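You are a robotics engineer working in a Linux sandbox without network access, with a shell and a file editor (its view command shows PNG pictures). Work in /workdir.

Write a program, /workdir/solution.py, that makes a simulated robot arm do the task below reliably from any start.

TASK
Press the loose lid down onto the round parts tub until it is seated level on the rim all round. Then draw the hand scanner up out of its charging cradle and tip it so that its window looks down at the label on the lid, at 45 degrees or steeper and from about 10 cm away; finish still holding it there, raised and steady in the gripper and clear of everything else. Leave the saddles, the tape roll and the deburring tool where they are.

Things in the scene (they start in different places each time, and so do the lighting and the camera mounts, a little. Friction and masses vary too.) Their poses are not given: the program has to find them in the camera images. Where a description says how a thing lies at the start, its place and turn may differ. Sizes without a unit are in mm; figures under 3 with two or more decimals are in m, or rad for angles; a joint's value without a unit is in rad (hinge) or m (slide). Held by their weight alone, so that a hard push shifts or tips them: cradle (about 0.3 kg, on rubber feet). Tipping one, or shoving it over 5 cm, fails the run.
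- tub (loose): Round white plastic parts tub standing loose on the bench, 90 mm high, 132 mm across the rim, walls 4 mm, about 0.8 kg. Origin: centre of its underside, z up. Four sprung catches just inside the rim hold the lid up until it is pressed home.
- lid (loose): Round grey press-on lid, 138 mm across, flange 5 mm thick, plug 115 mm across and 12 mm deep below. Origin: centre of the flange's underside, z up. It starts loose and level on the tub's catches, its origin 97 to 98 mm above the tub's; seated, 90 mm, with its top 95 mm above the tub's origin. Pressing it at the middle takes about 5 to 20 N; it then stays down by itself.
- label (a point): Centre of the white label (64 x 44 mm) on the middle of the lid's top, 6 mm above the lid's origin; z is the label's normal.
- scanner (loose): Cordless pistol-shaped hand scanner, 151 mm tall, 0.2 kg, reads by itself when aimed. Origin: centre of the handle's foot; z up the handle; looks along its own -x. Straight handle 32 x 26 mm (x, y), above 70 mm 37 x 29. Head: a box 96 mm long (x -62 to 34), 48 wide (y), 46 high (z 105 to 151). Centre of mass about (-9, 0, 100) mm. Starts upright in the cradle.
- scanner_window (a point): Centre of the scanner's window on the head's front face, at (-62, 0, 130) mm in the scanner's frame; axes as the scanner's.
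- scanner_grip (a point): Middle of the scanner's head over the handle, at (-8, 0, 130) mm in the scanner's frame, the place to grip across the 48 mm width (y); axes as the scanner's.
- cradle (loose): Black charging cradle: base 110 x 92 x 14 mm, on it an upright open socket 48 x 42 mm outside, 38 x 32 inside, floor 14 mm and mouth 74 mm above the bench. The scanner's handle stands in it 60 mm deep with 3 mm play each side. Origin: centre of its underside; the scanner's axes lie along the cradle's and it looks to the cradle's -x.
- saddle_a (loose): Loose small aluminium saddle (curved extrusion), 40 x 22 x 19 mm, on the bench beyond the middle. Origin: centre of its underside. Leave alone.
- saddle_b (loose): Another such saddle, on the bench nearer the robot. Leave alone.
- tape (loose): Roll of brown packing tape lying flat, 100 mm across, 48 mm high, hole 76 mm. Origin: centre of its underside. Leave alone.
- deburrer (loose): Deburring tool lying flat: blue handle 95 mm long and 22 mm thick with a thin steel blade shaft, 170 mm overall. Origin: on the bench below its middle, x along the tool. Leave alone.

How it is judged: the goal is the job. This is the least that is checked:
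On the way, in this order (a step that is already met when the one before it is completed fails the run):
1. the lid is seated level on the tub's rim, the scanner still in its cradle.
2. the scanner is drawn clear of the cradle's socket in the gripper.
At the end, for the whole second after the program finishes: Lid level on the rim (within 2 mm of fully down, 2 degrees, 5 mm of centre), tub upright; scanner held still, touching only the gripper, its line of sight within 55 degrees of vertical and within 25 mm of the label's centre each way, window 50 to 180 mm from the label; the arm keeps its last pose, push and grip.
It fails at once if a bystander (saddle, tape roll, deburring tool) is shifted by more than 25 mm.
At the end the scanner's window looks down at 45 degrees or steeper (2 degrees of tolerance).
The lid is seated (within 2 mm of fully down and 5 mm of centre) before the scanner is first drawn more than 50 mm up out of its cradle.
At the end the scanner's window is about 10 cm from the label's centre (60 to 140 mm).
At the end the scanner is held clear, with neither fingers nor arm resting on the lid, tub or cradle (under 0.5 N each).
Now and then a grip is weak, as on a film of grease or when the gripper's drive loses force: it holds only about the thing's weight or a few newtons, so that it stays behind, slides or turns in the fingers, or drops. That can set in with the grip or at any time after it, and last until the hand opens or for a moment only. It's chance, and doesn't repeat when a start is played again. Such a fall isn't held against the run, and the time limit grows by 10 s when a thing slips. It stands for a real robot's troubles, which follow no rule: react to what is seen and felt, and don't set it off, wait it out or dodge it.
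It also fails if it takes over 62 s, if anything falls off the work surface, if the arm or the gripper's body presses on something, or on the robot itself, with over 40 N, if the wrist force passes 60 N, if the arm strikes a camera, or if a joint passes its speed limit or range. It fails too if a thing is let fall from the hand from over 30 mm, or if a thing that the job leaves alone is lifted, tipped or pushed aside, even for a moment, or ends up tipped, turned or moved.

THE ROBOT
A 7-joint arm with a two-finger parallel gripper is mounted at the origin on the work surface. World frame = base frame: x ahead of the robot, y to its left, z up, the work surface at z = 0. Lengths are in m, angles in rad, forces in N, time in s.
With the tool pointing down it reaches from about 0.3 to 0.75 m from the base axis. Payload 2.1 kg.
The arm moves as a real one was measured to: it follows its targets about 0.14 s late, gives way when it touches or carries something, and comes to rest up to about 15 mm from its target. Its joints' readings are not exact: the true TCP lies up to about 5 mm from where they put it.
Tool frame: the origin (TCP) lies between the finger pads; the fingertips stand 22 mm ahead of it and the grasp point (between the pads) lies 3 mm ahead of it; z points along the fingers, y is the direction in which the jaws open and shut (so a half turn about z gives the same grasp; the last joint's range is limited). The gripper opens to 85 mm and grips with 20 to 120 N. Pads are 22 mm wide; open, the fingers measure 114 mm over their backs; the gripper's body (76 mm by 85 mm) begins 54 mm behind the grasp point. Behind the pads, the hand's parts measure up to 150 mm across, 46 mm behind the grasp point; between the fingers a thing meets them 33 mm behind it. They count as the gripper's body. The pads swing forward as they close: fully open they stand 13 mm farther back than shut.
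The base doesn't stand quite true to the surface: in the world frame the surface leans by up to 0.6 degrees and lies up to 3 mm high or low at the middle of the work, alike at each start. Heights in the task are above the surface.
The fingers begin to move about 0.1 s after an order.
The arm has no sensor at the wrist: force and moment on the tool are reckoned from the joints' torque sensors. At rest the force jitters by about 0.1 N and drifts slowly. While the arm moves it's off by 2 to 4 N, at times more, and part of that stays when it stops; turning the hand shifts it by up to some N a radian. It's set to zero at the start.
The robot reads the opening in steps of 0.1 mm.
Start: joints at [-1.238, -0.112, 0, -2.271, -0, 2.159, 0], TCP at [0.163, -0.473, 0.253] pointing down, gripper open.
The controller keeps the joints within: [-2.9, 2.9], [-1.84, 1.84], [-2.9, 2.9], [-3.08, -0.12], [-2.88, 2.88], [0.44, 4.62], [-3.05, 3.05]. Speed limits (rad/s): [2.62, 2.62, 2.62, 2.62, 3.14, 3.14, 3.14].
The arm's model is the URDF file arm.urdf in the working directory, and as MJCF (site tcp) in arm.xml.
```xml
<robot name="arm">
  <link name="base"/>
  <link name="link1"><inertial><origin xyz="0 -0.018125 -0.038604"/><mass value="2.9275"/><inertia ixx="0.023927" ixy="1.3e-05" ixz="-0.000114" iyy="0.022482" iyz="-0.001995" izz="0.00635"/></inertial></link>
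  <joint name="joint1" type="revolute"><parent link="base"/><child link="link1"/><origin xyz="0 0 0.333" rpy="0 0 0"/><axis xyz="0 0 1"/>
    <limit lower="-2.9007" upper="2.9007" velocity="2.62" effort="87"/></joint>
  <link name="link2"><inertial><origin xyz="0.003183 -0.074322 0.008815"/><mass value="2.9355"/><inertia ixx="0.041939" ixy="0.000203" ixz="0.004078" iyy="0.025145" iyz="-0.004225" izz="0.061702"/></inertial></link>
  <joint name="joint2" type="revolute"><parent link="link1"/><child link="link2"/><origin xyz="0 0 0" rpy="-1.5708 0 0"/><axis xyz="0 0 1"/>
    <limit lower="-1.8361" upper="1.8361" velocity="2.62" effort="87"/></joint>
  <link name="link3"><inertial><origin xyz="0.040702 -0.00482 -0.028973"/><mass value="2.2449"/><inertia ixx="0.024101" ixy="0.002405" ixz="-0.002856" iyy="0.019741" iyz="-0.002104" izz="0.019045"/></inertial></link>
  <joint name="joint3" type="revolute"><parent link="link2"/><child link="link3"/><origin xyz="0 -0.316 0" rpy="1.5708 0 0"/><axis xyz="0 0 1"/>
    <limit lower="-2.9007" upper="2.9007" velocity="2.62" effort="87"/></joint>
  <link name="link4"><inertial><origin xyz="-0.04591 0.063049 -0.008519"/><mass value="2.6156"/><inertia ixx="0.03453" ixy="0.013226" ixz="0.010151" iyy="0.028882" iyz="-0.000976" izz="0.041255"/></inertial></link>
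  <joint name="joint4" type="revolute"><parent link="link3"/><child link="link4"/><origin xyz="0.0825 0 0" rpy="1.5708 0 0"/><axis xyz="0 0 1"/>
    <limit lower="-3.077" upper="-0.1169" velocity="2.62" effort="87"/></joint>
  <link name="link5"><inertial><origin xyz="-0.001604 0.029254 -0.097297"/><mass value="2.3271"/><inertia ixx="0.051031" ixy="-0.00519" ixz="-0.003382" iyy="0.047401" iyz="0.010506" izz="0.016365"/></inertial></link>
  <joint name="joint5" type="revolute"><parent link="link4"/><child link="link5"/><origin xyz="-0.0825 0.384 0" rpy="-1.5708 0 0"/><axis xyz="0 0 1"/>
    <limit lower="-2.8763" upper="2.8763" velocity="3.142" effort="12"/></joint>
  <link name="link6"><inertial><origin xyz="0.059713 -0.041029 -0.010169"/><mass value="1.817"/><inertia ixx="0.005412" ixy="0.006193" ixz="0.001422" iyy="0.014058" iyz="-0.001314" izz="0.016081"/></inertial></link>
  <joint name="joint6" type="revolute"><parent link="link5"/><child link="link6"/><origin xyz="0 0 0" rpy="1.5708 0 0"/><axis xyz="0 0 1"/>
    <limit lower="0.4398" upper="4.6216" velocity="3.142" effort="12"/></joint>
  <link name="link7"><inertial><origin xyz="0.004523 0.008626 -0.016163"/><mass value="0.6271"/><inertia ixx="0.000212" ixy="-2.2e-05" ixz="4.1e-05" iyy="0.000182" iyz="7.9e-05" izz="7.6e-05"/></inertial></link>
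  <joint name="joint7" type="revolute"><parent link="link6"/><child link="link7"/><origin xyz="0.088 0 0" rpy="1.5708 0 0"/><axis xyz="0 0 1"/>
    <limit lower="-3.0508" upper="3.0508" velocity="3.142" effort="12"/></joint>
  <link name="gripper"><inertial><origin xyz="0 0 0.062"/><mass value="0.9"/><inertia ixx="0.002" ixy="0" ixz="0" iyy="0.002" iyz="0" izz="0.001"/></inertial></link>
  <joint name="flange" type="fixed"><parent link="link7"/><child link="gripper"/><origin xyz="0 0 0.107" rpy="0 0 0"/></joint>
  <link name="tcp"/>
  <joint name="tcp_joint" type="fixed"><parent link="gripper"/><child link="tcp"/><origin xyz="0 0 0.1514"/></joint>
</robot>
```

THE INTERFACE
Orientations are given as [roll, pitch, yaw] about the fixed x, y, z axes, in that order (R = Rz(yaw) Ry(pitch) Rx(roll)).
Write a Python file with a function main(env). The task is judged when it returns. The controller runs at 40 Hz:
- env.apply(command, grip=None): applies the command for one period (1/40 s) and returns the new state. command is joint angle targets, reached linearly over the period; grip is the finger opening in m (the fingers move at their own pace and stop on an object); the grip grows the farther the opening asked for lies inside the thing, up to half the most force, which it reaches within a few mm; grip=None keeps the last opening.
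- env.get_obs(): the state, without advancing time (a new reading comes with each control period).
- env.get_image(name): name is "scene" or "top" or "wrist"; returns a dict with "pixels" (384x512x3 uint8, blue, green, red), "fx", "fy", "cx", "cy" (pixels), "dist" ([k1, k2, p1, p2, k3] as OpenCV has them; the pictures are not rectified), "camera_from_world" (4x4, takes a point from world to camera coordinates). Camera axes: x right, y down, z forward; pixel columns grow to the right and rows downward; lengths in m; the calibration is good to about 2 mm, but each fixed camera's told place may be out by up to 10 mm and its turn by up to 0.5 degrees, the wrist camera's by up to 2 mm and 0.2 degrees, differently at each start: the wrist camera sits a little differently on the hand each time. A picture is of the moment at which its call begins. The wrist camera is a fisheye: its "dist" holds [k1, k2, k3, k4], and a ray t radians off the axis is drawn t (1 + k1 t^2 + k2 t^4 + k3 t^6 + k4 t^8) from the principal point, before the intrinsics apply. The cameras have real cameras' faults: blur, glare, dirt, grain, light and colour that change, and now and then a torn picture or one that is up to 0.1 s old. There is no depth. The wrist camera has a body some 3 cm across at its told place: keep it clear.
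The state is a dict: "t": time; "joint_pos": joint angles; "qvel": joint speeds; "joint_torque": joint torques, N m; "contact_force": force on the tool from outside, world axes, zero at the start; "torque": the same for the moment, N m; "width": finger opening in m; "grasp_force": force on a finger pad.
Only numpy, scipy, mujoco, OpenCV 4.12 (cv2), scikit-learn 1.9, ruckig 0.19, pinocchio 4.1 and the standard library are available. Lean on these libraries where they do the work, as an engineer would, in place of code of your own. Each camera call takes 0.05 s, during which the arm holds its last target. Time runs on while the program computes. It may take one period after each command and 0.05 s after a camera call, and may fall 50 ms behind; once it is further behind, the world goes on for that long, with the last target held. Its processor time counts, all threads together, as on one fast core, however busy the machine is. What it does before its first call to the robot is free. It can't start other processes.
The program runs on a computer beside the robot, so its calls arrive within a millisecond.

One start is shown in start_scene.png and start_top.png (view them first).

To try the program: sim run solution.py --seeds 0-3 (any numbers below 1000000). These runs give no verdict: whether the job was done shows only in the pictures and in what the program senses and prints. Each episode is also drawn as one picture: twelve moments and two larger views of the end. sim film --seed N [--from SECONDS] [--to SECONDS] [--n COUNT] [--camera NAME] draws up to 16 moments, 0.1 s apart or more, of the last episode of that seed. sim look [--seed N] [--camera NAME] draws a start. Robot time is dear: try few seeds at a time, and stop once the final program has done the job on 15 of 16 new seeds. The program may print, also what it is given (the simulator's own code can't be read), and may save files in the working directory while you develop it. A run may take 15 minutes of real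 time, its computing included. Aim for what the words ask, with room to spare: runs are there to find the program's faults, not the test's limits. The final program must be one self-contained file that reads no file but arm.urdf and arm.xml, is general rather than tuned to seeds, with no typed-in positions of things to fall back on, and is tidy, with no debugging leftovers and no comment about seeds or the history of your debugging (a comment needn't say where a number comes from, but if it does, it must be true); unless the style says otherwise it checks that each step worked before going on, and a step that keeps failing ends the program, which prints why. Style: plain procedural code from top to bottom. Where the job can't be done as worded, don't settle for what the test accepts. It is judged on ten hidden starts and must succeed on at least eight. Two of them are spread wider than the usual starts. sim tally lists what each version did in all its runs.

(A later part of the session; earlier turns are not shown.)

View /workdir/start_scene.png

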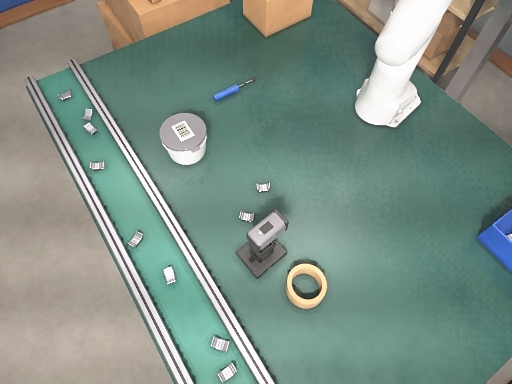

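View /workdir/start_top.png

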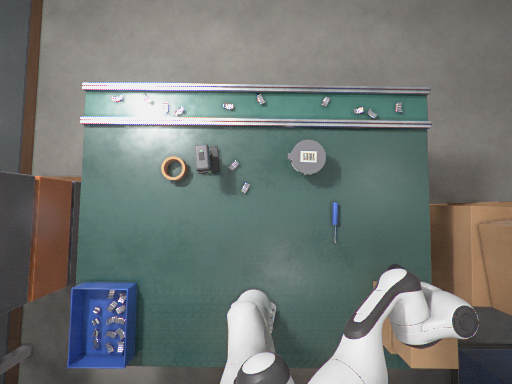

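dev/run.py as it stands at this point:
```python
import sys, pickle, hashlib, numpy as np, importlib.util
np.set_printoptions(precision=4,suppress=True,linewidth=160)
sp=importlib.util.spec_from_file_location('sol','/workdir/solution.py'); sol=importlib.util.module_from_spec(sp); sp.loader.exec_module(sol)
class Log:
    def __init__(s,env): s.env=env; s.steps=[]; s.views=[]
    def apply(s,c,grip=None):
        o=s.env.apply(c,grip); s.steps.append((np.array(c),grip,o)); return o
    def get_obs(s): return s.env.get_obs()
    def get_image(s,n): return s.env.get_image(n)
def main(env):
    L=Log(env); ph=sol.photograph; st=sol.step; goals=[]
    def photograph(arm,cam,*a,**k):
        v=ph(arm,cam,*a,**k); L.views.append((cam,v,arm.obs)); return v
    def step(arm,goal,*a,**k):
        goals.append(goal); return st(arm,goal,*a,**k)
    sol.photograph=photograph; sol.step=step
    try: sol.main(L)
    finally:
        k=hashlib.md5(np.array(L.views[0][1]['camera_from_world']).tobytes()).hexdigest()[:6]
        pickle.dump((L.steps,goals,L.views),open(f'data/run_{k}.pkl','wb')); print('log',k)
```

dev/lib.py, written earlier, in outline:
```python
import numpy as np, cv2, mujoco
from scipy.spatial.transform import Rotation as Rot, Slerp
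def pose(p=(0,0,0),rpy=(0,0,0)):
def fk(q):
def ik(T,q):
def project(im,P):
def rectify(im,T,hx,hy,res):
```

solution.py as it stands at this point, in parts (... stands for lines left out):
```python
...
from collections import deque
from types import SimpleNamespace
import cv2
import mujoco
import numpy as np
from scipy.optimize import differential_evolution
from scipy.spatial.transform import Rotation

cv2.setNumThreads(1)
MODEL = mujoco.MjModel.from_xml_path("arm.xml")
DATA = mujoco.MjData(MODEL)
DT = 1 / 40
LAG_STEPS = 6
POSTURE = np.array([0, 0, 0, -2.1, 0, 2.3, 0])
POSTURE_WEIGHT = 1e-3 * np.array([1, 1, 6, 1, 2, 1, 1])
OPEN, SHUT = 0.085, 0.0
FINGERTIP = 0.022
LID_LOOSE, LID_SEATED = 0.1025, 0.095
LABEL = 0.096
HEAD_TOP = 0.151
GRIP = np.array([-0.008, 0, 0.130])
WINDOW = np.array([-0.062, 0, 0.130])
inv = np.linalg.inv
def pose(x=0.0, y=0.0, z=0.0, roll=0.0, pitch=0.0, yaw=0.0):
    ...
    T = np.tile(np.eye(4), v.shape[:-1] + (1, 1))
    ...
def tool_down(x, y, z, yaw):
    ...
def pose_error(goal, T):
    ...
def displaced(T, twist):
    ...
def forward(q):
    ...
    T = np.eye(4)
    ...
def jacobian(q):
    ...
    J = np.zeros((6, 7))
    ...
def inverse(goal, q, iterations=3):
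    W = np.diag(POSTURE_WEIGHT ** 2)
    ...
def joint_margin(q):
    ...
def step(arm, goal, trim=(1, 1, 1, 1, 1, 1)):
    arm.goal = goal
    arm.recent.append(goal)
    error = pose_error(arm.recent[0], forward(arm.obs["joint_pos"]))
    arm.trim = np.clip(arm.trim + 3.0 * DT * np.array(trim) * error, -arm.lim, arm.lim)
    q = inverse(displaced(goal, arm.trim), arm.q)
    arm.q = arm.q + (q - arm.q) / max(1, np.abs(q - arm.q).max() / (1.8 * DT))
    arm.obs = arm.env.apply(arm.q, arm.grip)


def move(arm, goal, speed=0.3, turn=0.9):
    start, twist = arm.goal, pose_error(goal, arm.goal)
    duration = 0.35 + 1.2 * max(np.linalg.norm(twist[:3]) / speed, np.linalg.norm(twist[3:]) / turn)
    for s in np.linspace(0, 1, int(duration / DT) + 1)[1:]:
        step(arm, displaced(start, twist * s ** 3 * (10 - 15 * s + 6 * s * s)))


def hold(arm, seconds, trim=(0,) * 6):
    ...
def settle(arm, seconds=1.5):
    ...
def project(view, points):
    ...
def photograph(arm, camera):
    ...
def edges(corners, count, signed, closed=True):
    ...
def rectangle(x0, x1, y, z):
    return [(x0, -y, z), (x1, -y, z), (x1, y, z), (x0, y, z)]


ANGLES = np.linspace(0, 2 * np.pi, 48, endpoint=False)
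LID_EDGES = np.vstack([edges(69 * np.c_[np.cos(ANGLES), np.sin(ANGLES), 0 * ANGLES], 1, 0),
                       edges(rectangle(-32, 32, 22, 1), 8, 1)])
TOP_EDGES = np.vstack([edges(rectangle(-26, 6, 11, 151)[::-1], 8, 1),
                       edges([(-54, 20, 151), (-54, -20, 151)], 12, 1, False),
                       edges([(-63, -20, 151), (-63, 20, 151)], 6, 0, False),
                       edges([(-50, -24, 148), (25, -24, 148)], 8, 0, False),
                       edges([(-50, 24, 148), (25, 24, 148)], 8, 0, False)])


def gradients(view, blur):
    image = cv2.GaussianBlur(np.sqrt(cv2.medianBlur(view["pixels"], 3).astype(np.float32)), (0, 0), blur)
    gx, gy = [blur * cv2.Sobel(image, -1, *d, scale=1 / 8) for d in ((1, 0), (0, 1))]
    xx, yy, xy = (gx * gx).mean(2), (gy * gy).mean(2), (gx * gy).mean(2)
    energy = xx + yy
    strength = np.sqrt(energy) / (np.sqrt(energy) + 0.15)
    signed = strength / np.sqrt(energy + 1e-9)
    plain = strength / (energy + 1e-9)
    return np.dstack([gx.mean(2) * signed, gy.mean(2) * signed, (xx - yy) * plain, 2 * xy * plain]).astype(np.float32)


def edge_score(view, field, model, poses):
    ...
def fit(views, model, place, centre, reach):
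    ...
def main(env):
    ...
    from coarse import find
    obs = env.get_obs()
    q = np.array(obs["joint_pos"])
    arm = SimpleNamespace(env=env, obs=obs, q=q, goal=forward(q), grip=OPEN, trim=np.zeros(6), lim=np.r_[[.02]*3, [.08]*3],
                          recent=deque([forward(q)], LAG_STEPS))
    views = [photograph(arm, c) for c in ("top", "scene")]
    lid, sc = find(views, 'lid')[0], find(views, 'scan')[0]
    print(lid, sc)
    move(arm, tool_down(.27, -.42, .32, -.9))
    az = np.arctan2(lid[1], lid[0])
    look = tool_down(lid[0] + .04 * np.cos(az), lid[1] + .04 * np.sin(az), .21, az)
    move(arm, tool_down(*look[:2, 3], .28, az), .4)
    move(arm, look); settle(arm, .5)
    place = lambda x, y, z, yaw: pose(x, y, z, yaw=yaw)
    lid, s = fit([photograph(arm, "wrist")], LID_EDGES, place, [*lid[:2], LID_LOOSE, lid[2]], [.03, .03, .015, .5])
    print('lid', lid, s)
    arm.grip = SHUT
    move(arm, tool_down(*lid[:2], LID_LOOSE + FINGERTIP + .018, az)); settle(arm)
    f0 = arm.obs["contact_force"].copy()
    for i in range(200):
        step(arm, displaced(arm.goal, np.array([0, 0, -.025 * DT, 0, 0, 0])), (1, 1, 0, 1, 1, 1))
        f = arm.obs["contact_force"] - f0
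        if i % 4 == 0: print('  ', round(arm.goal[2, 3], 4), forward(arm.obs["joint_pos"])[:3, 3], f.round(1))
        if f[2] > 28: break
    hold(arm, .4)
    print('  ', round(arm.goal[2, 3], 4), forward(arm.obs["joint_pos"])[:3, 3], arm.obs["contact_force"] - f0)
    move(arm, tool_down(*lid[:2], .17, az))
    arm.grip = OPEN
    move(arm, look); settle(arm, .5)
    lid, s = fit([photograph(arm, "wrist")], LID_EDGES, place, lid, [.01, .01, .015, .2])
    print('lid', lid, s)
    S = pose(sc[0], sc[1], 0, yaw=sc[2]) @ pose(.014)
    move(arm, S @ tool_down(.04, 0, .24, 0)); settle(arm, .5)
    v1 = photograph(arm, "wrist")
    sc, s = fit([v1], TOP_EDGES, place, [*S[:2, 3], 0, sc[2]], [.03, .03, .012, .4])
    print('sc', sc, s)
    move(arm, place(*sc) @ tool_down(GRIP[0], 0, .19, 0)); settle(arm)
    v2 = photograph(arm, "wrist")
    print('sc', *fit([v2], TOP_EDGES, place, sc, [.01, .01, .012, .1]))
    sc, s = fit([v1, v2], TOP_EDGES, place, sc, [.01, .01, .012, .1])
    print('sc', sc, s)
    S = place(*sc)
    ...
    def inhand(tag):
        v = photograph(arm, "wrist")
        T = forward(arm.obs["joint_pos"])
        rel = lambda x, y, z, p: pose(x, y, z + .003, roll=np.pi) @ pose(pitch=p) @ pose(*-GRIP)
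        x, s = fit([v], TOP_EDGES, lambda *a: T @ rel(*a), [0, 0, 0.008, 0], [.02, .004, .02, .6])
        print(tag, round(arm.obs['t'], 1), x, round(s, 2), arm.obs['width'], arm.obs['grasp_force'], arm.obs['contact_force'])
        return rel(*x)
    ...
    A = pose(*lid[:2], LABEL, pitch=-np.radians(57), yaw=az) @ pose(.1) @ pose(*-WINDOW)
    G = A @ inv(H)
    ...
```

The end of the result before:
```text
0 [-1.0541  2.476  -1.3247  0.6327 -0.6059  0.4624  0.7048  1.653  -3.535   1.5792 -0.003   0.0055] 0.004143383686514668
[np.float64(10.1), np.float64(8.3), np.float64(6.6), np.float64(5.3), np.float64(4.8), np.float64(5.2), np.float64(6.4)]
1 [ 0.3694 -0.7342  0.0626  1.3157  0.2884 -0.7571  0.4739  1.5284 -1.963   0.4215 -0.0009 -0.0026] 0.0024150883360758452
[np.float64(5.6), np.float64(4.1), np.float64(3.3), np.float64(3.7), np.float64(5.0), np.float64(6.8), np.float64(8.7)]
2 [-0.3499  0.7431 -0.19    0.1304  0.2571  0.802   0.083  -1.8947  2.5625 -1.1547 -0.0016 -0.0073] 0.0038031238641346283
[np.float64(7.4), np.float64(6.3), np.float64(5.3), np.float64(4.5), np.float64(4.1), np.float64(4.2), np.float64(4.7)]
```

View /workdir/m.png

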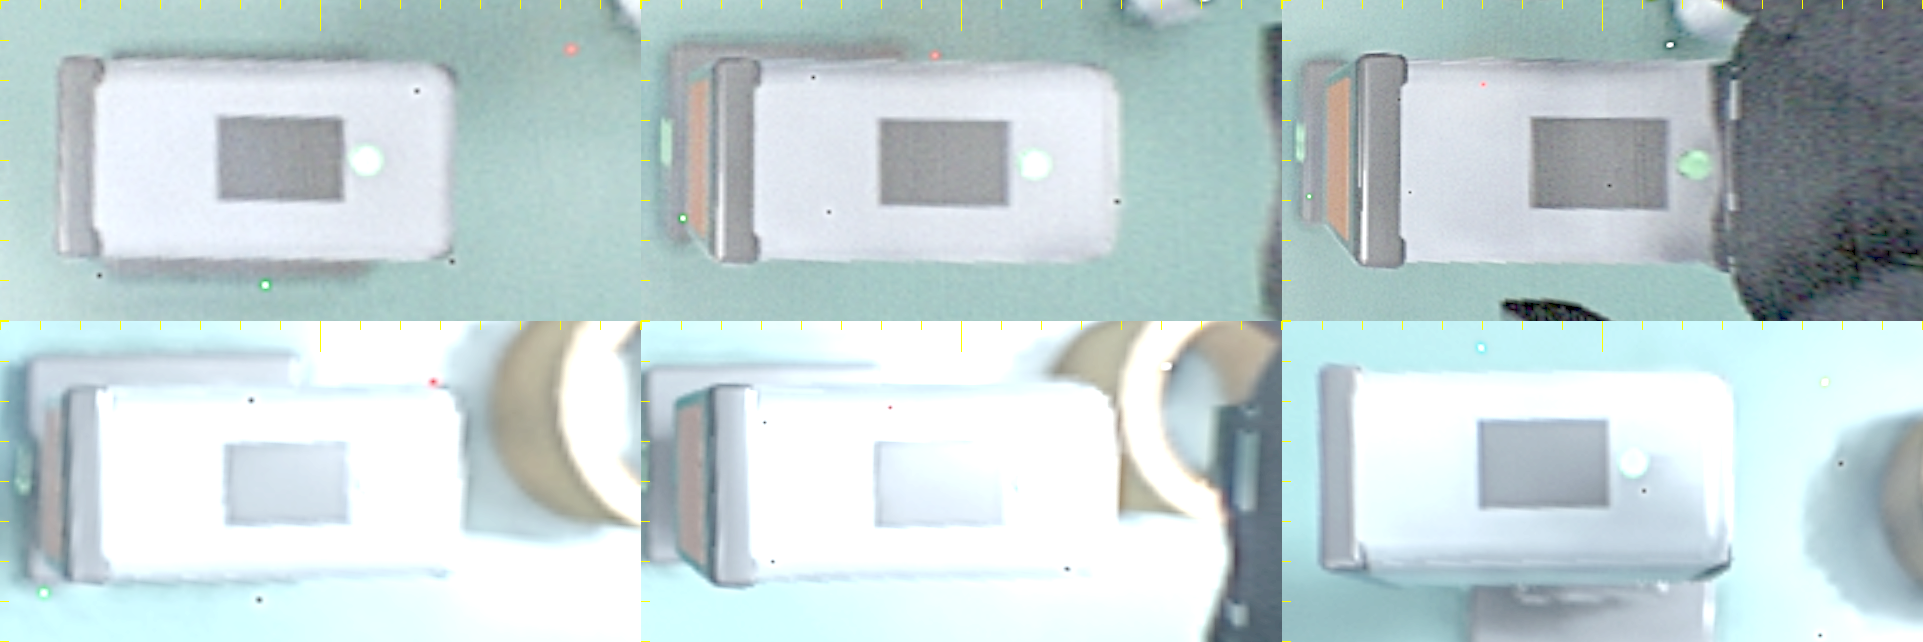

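```bash
cd /workdir; python - <<'E'
s=open('solution.py').read()
a=s.index("TOP_EDGES ="); b=s.index("def gradients")
s=s[:a]+'''TOP_EDGES = np.vstack([edges(rectangle(-25, 5, 10, 151)[::-1], 8, 1),
                       edges([(-53.5, 19, 151), (-53.5, -19, 151)], 12, 1, False),
                       edges([(-62, -19, 150), (-62, 19, 150)], 6, 0, False),
                       edges([(-50, -23, 147), (0, -23, 147)], 8, 0, False),
                       edges([(-50, 23, 147), (0, 23, 147)], 8, 0, False)])


'''+s[b:]
s=s.replace("LAG_STEPS = 6","LAG_STEPS = 7")
s=s.replace("    arm.trim = np.clip(arm.trim + 3.0 * DT","    pace = np.linalg.norm(goal[:3, 3] - arm.recent[0][:3, 3]) / (LAG_STEPS * DT)\n    arm.trim = np.clip(arm.trim + 3.0 / (1 + (pace / 0.06) ** 2) * DT")
s=s.replace("    duration = 0.35 + 1.2 * max(np.linalg.norm(twist[:3]) / speed, np.linalg.norm(twist[3:]) / turn)","    distance, angle = np.linalg.norm(twist[:3]), np.linalg.norm(twist[3:])\n    duration = max(0.3, 3.2 * np.sqrt(distance), 1.2 * np.sqrt(angle), distance / speed, angle / turn)")
s=s.replace("[*S[:2, 3], 0, sc[2]]","[*S[:2, 3], .014, sc[2]]").replace("tool_down(.04, 0, .24, 0)","tool_down(.04, 0, .25, 0)")
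s=s.replace("        if i % 4 == 0: print('  ', round(arm.goal[2, 3], 4), forward(arm.obs[\"joint_pos\"])[:3, 3], f.round(1))\n        if f[2] > 28: break","        fs.append(f[2])\n        if min(fs[-4:]) > 25: break")
s=s.replace("    for i in range(200):","    fs = []\n    for i in range(200):").replace("-.025 * DT","-.03 * DT")
s=s.replace("[0, 0, 0.008, 0], [.02, .004, .02, .6]","[0, 0, 0.008, 0], [.02, .004, .02, .7]")
s=s.replace("    print(lid, sc)\n","")
open('solution.py','w').write(s)
E
sim run dev/run.py --seeds 2-9
```

```text
seed 2: ran (34.23 s, 1.83 s of it while the program computed)
  peaks (forces smoothed over 0.04 s; joint_speed as a share of its limit): {'wrist_N': 38.33, 'joint_speed': 0.5}
  printed:
    lid [0.5734 0.142  0.1004 2.5862] 0.8140966296195984
       0.069 [0.5763 0.1417 0.1169] [-8.2902 -2.7827 26.7823]
    lid [0.5795 0.143  0.0927 2.574 ] 0.763963520526886
    sc [ 0.6177 -0.1844  0.0141 -0.4013] 0.8392600417137146
    sc [ 0.6191 -0.1854  0.0112 -0.4102] 0.7641929388046265
    sc [ 0.6175 -0.1846  0.0137 -0.4036] 0.7960131168365479
    grasp 22.8 [ 0.0059 -0.0002  0.0053 -0.0713] 0.66 0.047415 62.27298617362976 [ 1.4656  1.0426 -0.0736]
    30 23.9 [ 0.0062 -0.0002  0.0053 -0.0772] 0.66 0.047415 62.164127826690674 [-0.0519  0.1014 -2.7884]
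    up 25.4 [0.0014 0.001  0.0013 0.0185] 0.71 0.047415 62.159693241119385 [ 0.5685  1.1869 -4.8022]
    over 27.7 [ 0.0055 -0.0002  0.0054 -0.0489] 0.75 0.047415 62.01154947280884 [ 0.4563  0.8919 -2.3739]
    aim 31.1 [0.0015 0.001  0.0014 0.017 ] 0.61 0.047415 62.12341904640198 [ 0.3237  0.1328 -1.0166]
    end 32.8 [0.0014 0.0011 0.0013 0.0181] 0.61 0.047415 62.122600078582764 [ 0.2335  0.2296 -1.0962]
    log 54634e
seed 3: ran (31.92 s, 1.89 s of it while the program computed)
  peaks (forces smoothed over 0.04 s; joint_speed as a share of its limit): {'wrist_N': 40.49, 'joint_speed': 0.58}
  printed:
    lid [ 0.4221 -0.1035  0.1014  1.1905] 0.8257654309272766
       0.0847 [ 0.4262 -0.1046  0.1206] [-9.1289  2.8218 27.5341]
    lid [ 0.4255 -0.1053  0.0989  1.1929] 0.8239038586616516
    sc [ 0.5385  0.2195  0.0166 -0.3082] 0.860112190246582
    sc [ 0.5412  0.2195  0.0083 -0.3343] 0.775394082069397
    sc [ 0.5387  0.2189  0.0141 -0.331 ] 0.8073521852493286
    grasp 20.4 [-0.0004  0.0013 -0.0008  0.0083] 0.73 0.047415 61.94441199302673 [-1.4521  0.1723 -0.2787]
    30 21.5 [ 0.0001  0.0013 -0.0004 -0.0039] 0.75 0.047415 61.91568374633789 [-0.4432 -0.6529 -5.7961]
    up 23.1 [ 0.0056 -0.0005  0.0091 -0.1558] 0.64 0.04727 67.64145970344543 [ 0.153   0.5262 -4.9188]
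    over 25.7 [ 0.0006  0.0012  0.0055 -0.0183] 0.79 0.04727 67.80318260192871 [-1.7857 -3.0656 -3.1037]
    aim 28.8 [-0.0022  0.0012  0.0035  0.0142] 0.76 0.04727 67.885901927948 [-0.6998 -1.2921 -5.1147]
    end 30.4 [-0.0021  0.0011  0.0035  0.0197] 0.75 0.04727 67.88618087768555 [-0.6595 -1.4341 -4.8424]
    log 976356
seed 4: ran (33.24 s, 1.74 s of it while the program computed)
  peaks (forces smoothed over 0.04 s; joint_speed as a share of its limit): {'wrist_N': 36.99, 'joint_speed': 0.48}
  printed:
    lid [0.4786 0.2211 0.0989 1.9131] 0.8033620119094849
       0.084 [0.4819 0.2221 0.1213] [-9.8154 -4.9627 26.9727]
    lid [0.4829 0.2199 0.0973 1.9333] 0.7922071814537048
    sc [ 0.5126 -0.2336  0.0031 -0.2702] 0.8002691268920898
    sc [ 0.5125 -0.2334  0.0093 -0.2705] 0.8085895776748657
    sc [ 0.5125 -0.2335  0.0091 -0.2715] 0.7985158562660217
    grasp 21.4 [-0.0011  0.0011 -0.0019  0.0019] 0.84 0.047415 66.27740979194641 [ 2.5967 -0.0868  0.3392]
    30 22.5 [-0.0016  0.001  -0.0022  0.0159] 0.84 0.047415 65.97210645675659 [ 3.6068  0.0846 -3.8079]
    up 24.0 [-0.0018  0.001  -0.0024  0.0208] 0.83 0.047415 65.99111795425415 [ 2.6356 -1.2806 -3.1278]
    over 26.8 [-0.0011  0.0014 -0.0029 -0.0258] 0.76 0.047415 66.03012084960938 [-0.8863  1.5877 -1.1915]
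    aim 30.1 [-0.0035  0.001  -0.0024  0.0894] 0.74 0.047415 66.10034465789795 [ 0.7765  2.492  -3.6877]
    end 31.8 [-0.0033  0.0011 -0.0024  0.0859] 0.73 0.047415 66.09939336776733 [ 1.0551  2.9778 -4.3107]
    log 49436a
seed 5: ran (33.7 s, 2.02 s of it while the program computed)
  peaks (forces smoothed over 0.04 s; joint_speed as a share of its limit): {'wrist_N': 39.84, 'joint_speed': 0.58}
  printed:
    lid [ 0.4009 -0.1383  0.099   1.1135] 0.8164777755737305
       0.0735 [ 0.4032 -0.139   0.1167] [-7.9684  2.8082 27.4134]
    lid [ 0.4079 -0.1403  0.0914  1.1148] 0.819710373878479
    sc [ 0.4398  0.2898  0.0138 -0.4255] 0.8197386860847473
    sc [ 0.4407  0.2895  0.013  -0.4092] 0.8380163311958313
    sc [ 0.4398  0.2897  0.0139 -0.4234] 0.8225812911987305
    grasp 21.9 [-0.0003  0.0008  0.0007  0.0297] 0.79 0.047415 62.14831352233887 [ 0.8809 -2.0212 -1.2742]
    30 22.9 [-0.0006  0.0009  0.0001  0.0377] 0.8 0.047415 62.1699857711792 [-0.709  -1.6807 -3.5843]
    up 24.4 [-0.0004  0.0009  0.0002  0.0308] 0.8 0.047415 62.17323303222656 [-1.4056 -2.5222 -3.1877]
    over 27.1 [ 0.0047  0.0001  0.0039 -0.0955] 0.71 0.047415 62.144694328308105 [ 2.0004 -6.9195 -2.1953]
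    aim 30.5 [ 0.0008  0.0007  0.0002 -0.0246] 0.63 0.047415 62.36177086830139 [ 1.147  -9.1873 -6.336 ]
    end 32.1 [-0.0002  0.0007  0.0009  0.0195] 0.65 0.047415 62.36116647720337 [ 1.0717 -9.2142 -6.3733]
    log b31f42
seed 6: ran (34.71 s, 1.96 s of it while the program computed)
  peaks (forces smoothed over 0.04 s; joint_speed as a share of its limit): {'wrist_N': 38.39, 'joint_speed': 0.48}
  printed:
    lid [ 0.4648  0.2522  0.1021 -0.0781] 0.8084951639175415
       0.069 [0.4662 0.2529 0.1174] [-5.9001 -3.1296 28.3307]
    lid [ 0.4665  0.253   0.0951 -0.082 ] 0.8079408407211304
    sc [ 0.6368 -0.1559  0.012  -0.1677] 0.6818397045135498
    sc [ 0.636  -0.1565  0.0146 -0.1618] 0.6764765381813049
    sc [ 0.6368 -0.1561  0.0127 -0.1522] 0.6719632148742676
    grasp 23.0 [ 0.0004  0.0006 -0.0019  0.0062] 0.68 0.047415 62.12106943130493 [-3.8342 -0.68   -0.021 ]
    30 24.1 [ 0.0003  0.0005 -0.0012  0.0191] 0.68 0.047415 61.93026781082153 [-3.6573 -1.5465 -4.6037]
    up 25.6 [ 0.0001  0.0007 -0.0017  0.019 ] 0.75 0.047415 61.92902326583862 [-3.854   0.6011 -2.6376]
    over 28.2 [-0.0006  0.0006 -0.0019  0.0096] 0.76 0.047415 61.82371258735657 [-1.5693  1.204  -1.7386]
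    aim 31.6 [-0.0002  0.0006 -0.0018  0.0168] 0.64 0.047415 61.93553566932678 [-0.4989 -1.3434 -5.0228]
    end 33.2 [-0.0004  0.0007 -0.0018  0.0153] 0.61 0.047415 61.93702697753906 [-0.6538 -1.1851 -5.0189]
    log 8bbf95
seed 7: ran (32.27 s, 1.97 s of it while the program computed)
  peaks (forces smoothed over 0.04 s; joint_speed as a share of its limit): {'wrist_N': 44.97, 'joint_speed': 0.49}
  printed:
    lid [ 0.425  -0.1993  0.1004  2.1386] 0.797870397567749
       0.078 [ 0.4287 -0.2008  0.1206] [-8.2306  3.8948 27.138 ]
    lid [ 0.429  -0.2016  0.0936  2.1577] 0.800635814666748
    sc [0.4509 0.2502 0.013  0.2896] 0.8137440085411072
    sc [0.4499 0.2497 0.016  0.282 ] 0.7020291090011597
    sc [0.4508 0.2501 0.0143 0.2865] 0.7532771825790405
    grasp 20.4 [-0.0011  0.0019  0.0014 -0.0064] 0.74 0.047415 61.77279710769653 [-3.7729  0.3894 -1.2767]
    30 21.4 [-0.0013  0.0018  0.0014 -0.0014] 0.73 0.047415 61.7322564125061 [-3.1571  0.8086 -3.019 ]
    up 23.1 [-0.001   0.0019  0.0015 -0.0095] 0.75 0.047415 61.747233867645264 [-2.5222  0.7923 -2.7186]
    over 25.9 [ 0.0015  0.0012  0.0043 -0.0201] 0.68 0.047415 61.72581195831299 [-5.4301 -0.7854 -0.9719]
    aim 29.2 [-0.0026  0.0016  0.0011  0.0391] 0.68 0.047415 61.789748668670654 [-3.4217 -1.7181 -3.7486]
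    end 30.8 [-0.0025  0.0017  0.0012  0.0381] 0.68 0.047415 61.78914427757263 [-3.7042 -1.6104 -3.8334]
    log 6b7b82
seed 8: ran (35.31 s, 1.81 s of it while the program computed)
  peaks (forces smoothed over 0.04 s; joint_speed as a share of its limit): {'wrist_N': 36.72, 'joint_speed': 0.47}
  printed:
    lid [0.3846 0.3274 0.1024 1.506 ] 0.8376253247261047
       0.0795 [0.3877 0.3295 0.1219] [-5.5292 -4.6871 27.2603]
    lid [0.3862 0.3331 0.1012 1.4908] 0.8335931897163391
    sc [ 0.5625 -0.1709  0.0108 -0.0943] 0.8382167816162109
    sc [ 0.5616 -0.1711  0.0154 -0.1112] 0.8150848746299744
    sc [ 0.5626 -0.1711  0.013  -0.1062] 0.8231444358825684
    grasp 23.5 [ 0.0012  0.002  -0.     -0.0028] 0.81 0.047415 61.81560158729553 [ 5.8647 -0.9157  0.7906]
    30 24.5 [ 0.0016  0.0021  0.0007 -0.0093] 0.82 0.047415 61.72443866729736 [ 5.8996  0.5729 -3.8222]
    up 26.0 [ 0.0032  0.0022  0.0016 -0.0546] 0.81 0.047415 61.710416078567505 [ 5.7206  0.676  -3.4109]
    over 29.0 [-0.0012  0.0022 -0.0018  0.0209] 0.79 0.047415 61.560527086257935 [ 0.3747  0.0078 -1.6803]
    aim 32.2 [-0.0005  0.0018 -0.0009  0.0147] 0.7 0.047415 61.69500946998596 [ 1.4551  2.8988 -1.6566]
    end 33.8 [-0.0004  0.0018 -0.0009  0.0085] 0.7 0.047415 61.69456243515015 [ 1.2239  2.6361 -1.6974]
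    log a319b9
seed 9: ran (33.89 s, 1.74 s of it while the program computed)
  peaks (forces smoothed over 0.04 s; joint_speed as a share of its limit): {'wrist_N': 38.34, 'joint_speed': 0.47}
  printed:
    lid [ 0.4795 -0.1676  0.1007  2.4852] 0.8204405903816223
       0.0675 [ 0.4805 -0.1694  0.1167] [-6.3946  0.8059 27.165 ]
    lid [ 0.483  -0.1688  0.0936  2.4908] 0.8222246170043945
    sc [0.6085 0.166  0.0156 0.3714] 0.812944233417511
    sc [0.6098 0.1664 0.0122 0.3471] 0.7572389841079712
    sc [0.6088 0.1659 0.0149 0.3622] 0.7785844802856445
    grasp 21.9 [ 0.0052 -0.0009  0.0057 -0.0658] 0.7 0.047995 5.857250913977623 [-1.6364  3.7817 -1.4054]
    30 22.9 [ 0.0093  0.0001  0.028  -0.392 ] 0.67 0.047705 5.916706994175911 [-2.525   2.264  -2.2971]
    up 24.5 [ 0.02   -0.004   0.0249  0.5087] 0.16 0.030015 0.0 [-1.4147  2.9499 -2.5616]
    over 27.0 [ 0.0127  0.004   0.028  -0.0942] 0.24 0.030015 0.0 [-5.5757  1.8248 -0.3773]
    aim 30.9 [0.0023 0.004  0.0241 0.2736] 0.16 0.030015 0.0 [-4.5392  0.5921  1.3179]
    end 32.5 [0.0065 0.004  0.0238 0.0124] 0.15 0.030015 0.0 [-4.6985  0.7081  1.015 ]
    log 8aeb47
seed 2 drawn, picture: /workdir/pics/film_32_2.png
seed 3 drawn, picture: /workdir/pics/film_32_3.png
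seed 4 drawn, picture: /workdir/pics/film_32_4.png
seed 5 drawn, picture: /workdir/pics/film_32_5.png
seed 6 drawn, picture: /workdir/pics/film_32_6.png
seed 7 drawn, picture: /workdir/pics/film_32_7.png
seed 8 drawn, picture: /workdir/pics/film_32_8.png
seed 9 drawn, picture: /workdir/pics/film_32_9.png
8 run
```

```bash
cd /workdir; cat > dev/press.py <<'E'
import sys; sys.path.insert(0,'.'); sys.path.insert(0,'dev')
import pickle; from solution import *
from lib import rectify
np.set_printoptions(precision=1,suppress=True,linewidth=160)
ims=[]
for k in sys.argv[1:]:
    st,g,v=pickle.load(open(f'data/run_{k}.pkl','rb')); print(k)
    idx=[i for i,s in enumerate(st) if s[1]==0 and g[i][2,3]<.135]
    for i in idx[::5]:
        o=st[i][2]; T=forward(o['joint_pos']); e=pose_error(T,g[i]); print(' ',round(o['t'],2),round(g[i][2,3]*1e3,1),round(T[2,3]*1e3,1),e[:2]*1e3,np.degrees(e[3:]),o['contact_force']-st[idx[0]][2]['contact_force'])
    ims.append(np.vstack([cv2.resize(v[i][1]['pixels'][110:290,166:346],None,fx=2.6,fy=2.6,interpolation=cv2.INTER_CUBIC) for i in (2,3)]+[cv2.resize(v[4][1]['pixels'],(468,351))]))
cv2.imwrite('m.png',np.hstack(ims))
E
python dev/press.py 976356 49436a a319b9 b31f42; sim film --seed 9 --from 21 --to 25 --n 12
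```

View /workdir/m.png

View /workdir/pics/film_32_9.png

```text
976356
  8.12 135.0 140.6 [-0.8 -0.1] [-0.1 -0.  -0.1] [0. 0. 0.]
  8.24 131.2 137.4 [-2.1  0.2] [-0.   0.4 -0.1] [ 0.7  0.1 -0.7]
  8.37 127.5 133.9 [-2.5  0.3] [ 0.   0.6 -0.1] [0.5 0.2 0.1]
  8.49 123.7 130.4 [-1.6  0.1] [ 0.   0.6 -0.1] [-0.7  0.5 -0.8]
  8.62 120.0 126.7 [-0.3 -0.1] [-0.   0.4 -0.1] [-0.1  1.3 -0.8]
  8.74 116.2 123.3 [ 0.8 -0.4] [-0.   0.3 -0.1] [-2.5  2.5  5.8]
  8.87 112.5 122.9 [ 1.4 -0.6] [-0.1  0.2 -0.1] [-3.   2.3  4.2]
  8.99 108.7 122.0 [ 1.8 -0.7] [-0.1  0.1 -0.1] [-2.4  2.3  3.1]
  9.12 105.0 121.4 [ 2.7 -0.8] [-0.1 -0.1 -0. ] [-4.6  2.8  8.7]
  9.24 101.2 121.2 [ 2.7 -0.7] [-0.1 -0.1 -0. ] [-6.6  2.9 13.4]
  9.37 97.5 121.0 [ 2.7 -0.7] [-0.1 -0.2 -0. ] [-8.1  3.3 17.1]
  9.49 93.7 120.9 [ 3.1 -0.8] [-0.2 -0.3 -0. ] [-7.4  2.8 17.9]
  9.62 90.0 120.8 [ 3.8 -1. ] [-0.2 -0.6 -0. ] [-8.2  2.9 21.5]
  9.74 86.2 120.7 [ 4. -1.] [-0.3 -0.7 -0. ] [-8.9  3.1 24.5]
  9.87 84.7 120.6 [ 4.1 -1.1] [-0.3 -0.8 -0. ] [-9.4  3.3 26.2]
  9.99 84.7 120.6 [ 4.2 -1.1] [-0.3 -0.8 -0. ] [-9.3  3.3 26.2]
  10.12 84.7 120.6 [ 4.1 -1.1] [-0.3 -0.8 -0. ] [-9.3  3.3 26.2]
  10.24 84.9 120.6 [ 4.1 -1.1] [-0.3 -0.8 -0. ] [-9.3  3.2 26.9]
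  10.37 89.0 120.3 [ 4.1 -1.1] [-0.3 -0.9 -0. ] [-13.7   4.1  37.3]
  10.49 101.5 120.3 [ 4.1 -1.1] [-0.3 -0.9 -0. ] [-13.5   4.2  37.4]
  10.62 120.9 120.6 [ 4.1 -1.1] [-0.3 -0.9 -0. ] [-8.2  3.4 23.5]
49436a
  8.87 135.0 141.6 [-0.9 -0.6] [-0.  -0.2 -0.1] [0. 0. 0.]
  8.99 131.2 138.3 [-1.7 -1. ] [-0.2  0.1 -0.1] [-0.   0.8  0.4]
  9.12 127.5 134.4 [-2.4 -1.2] [-0.3  0.5 -0.1] [0.2 0.8 1.7]
  9.24 123.7 130.8 [-2.1 -1.1] [-0.4  0.6 -0.1] [-0.2  0.6  2. ]
  9.37 120.0 127.1 [-1.2 -0.6] [-0.3  0.5 -0.1] [-1.3  0.1  1.3]
  9.49 116.2 124.1 [-0.1 -0.1] [-0.2  0.3 -0.1] [-2.5 -0.8  7. ]
  9.62 112.5 123.8 [0.4 0. ] [-0.2  0.3 -0.1] [-3.1 -1.5  6.2]
  9.74 108.7 123.2 [0.8 0.2] [-0.2  0.2 -0.1] [-3.1 -1.4  5. ]
  9.87 105.0 122.1 [1.7 0.3] [-0.1  0.  -0.1] [-4.1 -2.   9.5]
  9.99 101.2 122.0 [1.7 0.3] [-0.1  0.  -0.2] [-4.8 -2.7 11.9]
  10.12 97.5 121.9 [1.7 0.3] [-0.1 -0.  -0.2] [-6.3 -3.4 15.5]
  10.24 93.7 121.7 [1.7 0.3] [-0.  -0.1 -0.1] [-7.6 -3.8 19.1]
  10.37 90.0 121.6 [1.8 0.3] [-0.  -0.1 -0.2] [-8.9 -4.6 22.6]
  10.49 86.2 121.5 [2.4 0.6] [ 0.1 -0.3 -0.2] [-8.8 -4.3 24.4]
  10.62 84.0 121.4 [3.  0.9] [ 0.2 -0.5 -0.1] [-9.5 -3.9 25.8]
  10.74 84.0 121.4 [3.2 1. ] [ 0.2 -0.6 -0.2] [-9.6 -3.9 25. ]
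  10.87 84.0 121.4 [3.2 1. ] [ 0.2 -0.6 -0.2] [-9.7 -3.9 25. ]
  10.99 84.0 121.4 [3.2 1. ] [ 0.2 -0.6 -0.1] [-9.7 -3.9 25. ]
  11.12 86.8 121.1 [3.2 1. ] [ 0.2 -0.7 -0.2] [-12.3  -5.2  33.9]
  11.24 97.7 121.0 [3.2 1. ] [ 0.2 -0.7 -0.2] [-12.6  -5.3  35.4]
  11.37 116.2 121.3 [3.2 1. ] [ 0.2 -0.7 -0.2] [-10.7  -4.   25.6]
a319b9
  9.03 135.0 142.2 [-0.4 -0.8] [ 0.  -0.3 -0.1] [0. 0. 0.]
  9.16 131.2 138.8 [-1.4 -1.5] [-0.2  0.  -0.1] [0.3 1.1 0.9]
  9.28 127.5 135.0 [-2.2 -2.1] [-0.5  0.3 -0.1] [-0.9  2.3  1.2]
  9.41 123.7 131.3 [-2.  -1.9] [-0.5  0.5 -0.1] [-1.   1.9  1.4]
  9.53 120.0 127.7 [-1.2 -1.2] [-0.4  0.4 -0.1] [-2.1  2.   0.5]
  9.66 116.2 124.7 [-0.2 -0.2] [-0.3  0.3 -0.1] [-3.   0.5  5.9]
  9.78 112.5 124.4 [0.1 0.1] [-0.2  0.2 -0.1] [-3.1 -0.6  5.9]
  9.91 108.7 123.3 [0.6 0.6] [-0.1  0.1 -0.1] [-3.9 -1.2 11.8]
  10.03 105.0 123.2 [1.3 1. ] [-0.  -0.  -0.1] [-4.9 -1.6  9.7]
  10.16 101.2 123.0 [1.7 1.4] [ 0.  -0.1 -0.1] [-5.7 -2.2 11.4]
  10.28 97.5 122.8 [2.3 1.8] [ 0.2 -0.2 -0.1] [-4.9 -2.8 13.1]
  10.41 93.7 122.4 [2.8 1.9] [ 0.2 -0.3 -0.1] [-5.9 -3.5 16. ]
  10.53 90.0 122.2 [2.9 2. ] [ 0.3 -0.4 -0.1] [-6.3 -4.  18.9]
  10.66 86.2 122.1 [3.  2.1] [ 0.3 -0.5 -0.1] [-6.7 -4.3 22. ]
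  10.78 82.5 122.0 [3.1 2.2] [ 0.4 -0.5 -0.1] [-6.7 -4.7 24.4]
  10.91 79.5 121.9 [3.1 2.2] [ 0.4 -0.5 -0.1] [-7.  -5.4 26.9]
  11.03 79.5 121.9 [3.1 2.2] [ 0.4 -0.5 -0.1] [-7.1 -5.5 27. ]
  11.16 79.5 121.9 [3.1 2.2] [ 0.4 -0.5 -0.1] [-7.  -5.4 27. ]
  11.28 79.5 121.9 [3.1 2.1] [ 0.4 -0.5 -0.1] [-7.1 -5.4 27. ]
  11.41 81.2 121.6 [3.  2.1] [ 0.4 -0.6 -0.1] [-9.3 -7.4 35.2]
  11.53 90.2 121.5 [3.7 2.6] [ 0.6 -0.8 -0.1] [-8.9 -7.5 35.6]
  11.66 107.4 121.6 [3.8 2.8] [ 0.7 -0.8 -0.1] [-7.1 -6.5 29.2]
  11.78 129.2 122.0 [3.8 2.7] [ 0.7 -0.8 -0.1] [-2.8 -3.1 16.3]
b31f42
  6.88 135.0 142.1 [-0.1 -0.3] [-0.2 -0.2 -0.1] [0. 0. 0.]
  7.01 131.2 141.0 [-0.7 -0.1] [-0.2 -0.3 -0.1] [-0.3  0.5 -0.1]
  7.13 127.5 139.2 [-1.9  0.3] [-0.3 -0.4 -0.1] [ 0.4 -0.3  0.4]
  7.26 123.7 137.3 [-2.9  0.7] [-0.3 -0.4 -0.1] [-0.3 -0.9  1. ]
  7.38 120.0 134.5 [-2.9  0.8] [-0.3 -0.4 -0.1] [-0.1 -0.6  0.9]
  7.51 116.2 130.7 [-2.7  0.7] [-0.2 -0.3 -0.1] [-0.3  0.9  1.2]
  7.63 112.5 126.3 [-2.6  0.7] [-0.2 -0.2 -0.1] [-0.4  0.4  1.1]
  7.76 108.7 123.0 [-2.   0.4] [-0.2 -0.2 -0.1] [-2.3  0.2  6.3]
  7.88 105.0 121.8 [-1.4  0.3] [-0.2 -0.3 -0.1] [-4.2  1.8 10.7]
  8.01 101.2 121.8 [-1.3  0.5] [-0.2 -0.3 -0. ] [-4.5  1.3  9.7]
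  8.13 97.5 121.6 [-1.2  0.5] [-0.2 -0.3 -0. ] [-6.   2.1 12.8]
  8.26 93.7 121.5 [-0.9  0.3] [-0.2 -0.4 -0. ] [-6.5  2.1 14.9]
  8.38 90.0 121.1 [-0.5  0.1] [-0.2 -0.4 -0.1] [-6.2  2.9 15.8]
  8.51 86.2 119.0 [-0.2  0.3] [-0.2 -0.5 -0. ] [-2.4  1.2  4.9]
  8.63 82.5 116.9 [ 1.9 -0.6] [-0.3 -0.6 -0. ] [-4.9  2.2 15.8]
  8.76 78.7 116.8 [ 2.4 -0.7] [-0.3 -0.6 -0. ] [-7.1  2.9 23.1]
  8.88 75.0 116.7 [ 2.3 -0.7] [-0.3 -0.6 -0. ] [-7.6  3.1 25.4]
  9.01 73.5 116.7 [ 2.3 -0.7] [-0.3 -0.6 -0. ] [-8.1  3.1 27. ]
  9.13 73.5 116.7 [ 2.3 -0.7] [-0.3 -0.6 -0. ] [-8.   3.2 27. ]
  9.26 73.5 116.7 [ 2.3 -0.7] [-0.3 -0.6 -0. ] [-8.   3.1 27.1]
  9.38 73.6 116.7 [ 2.3 -0.7] [-0.3 -0.6 -0. ] [-8.8  3.5 29. ]
  9.51 77.7 116.5 [ 3.1 -1. ] [-0.3 -0.8 -0. ] [-11.1   3.7  37.8]
  9.63 90.2 116.5 [ 5.2 -1.8] [-0.5 -1.2 -0. ] [-10.2   4.2  37.6]
  9.76 110.3 116.7 [ 5.3 -1.8] [-0.5 -1.2 -0. ] [-7.4  3.3 27.1]
  9.88 133.2 117.1 [ 5.3 -1.8] [-0.4 -1.  -0. ] [0.8 0.5 5.1]
picture: /workdir/pics/part_0_9.png
```

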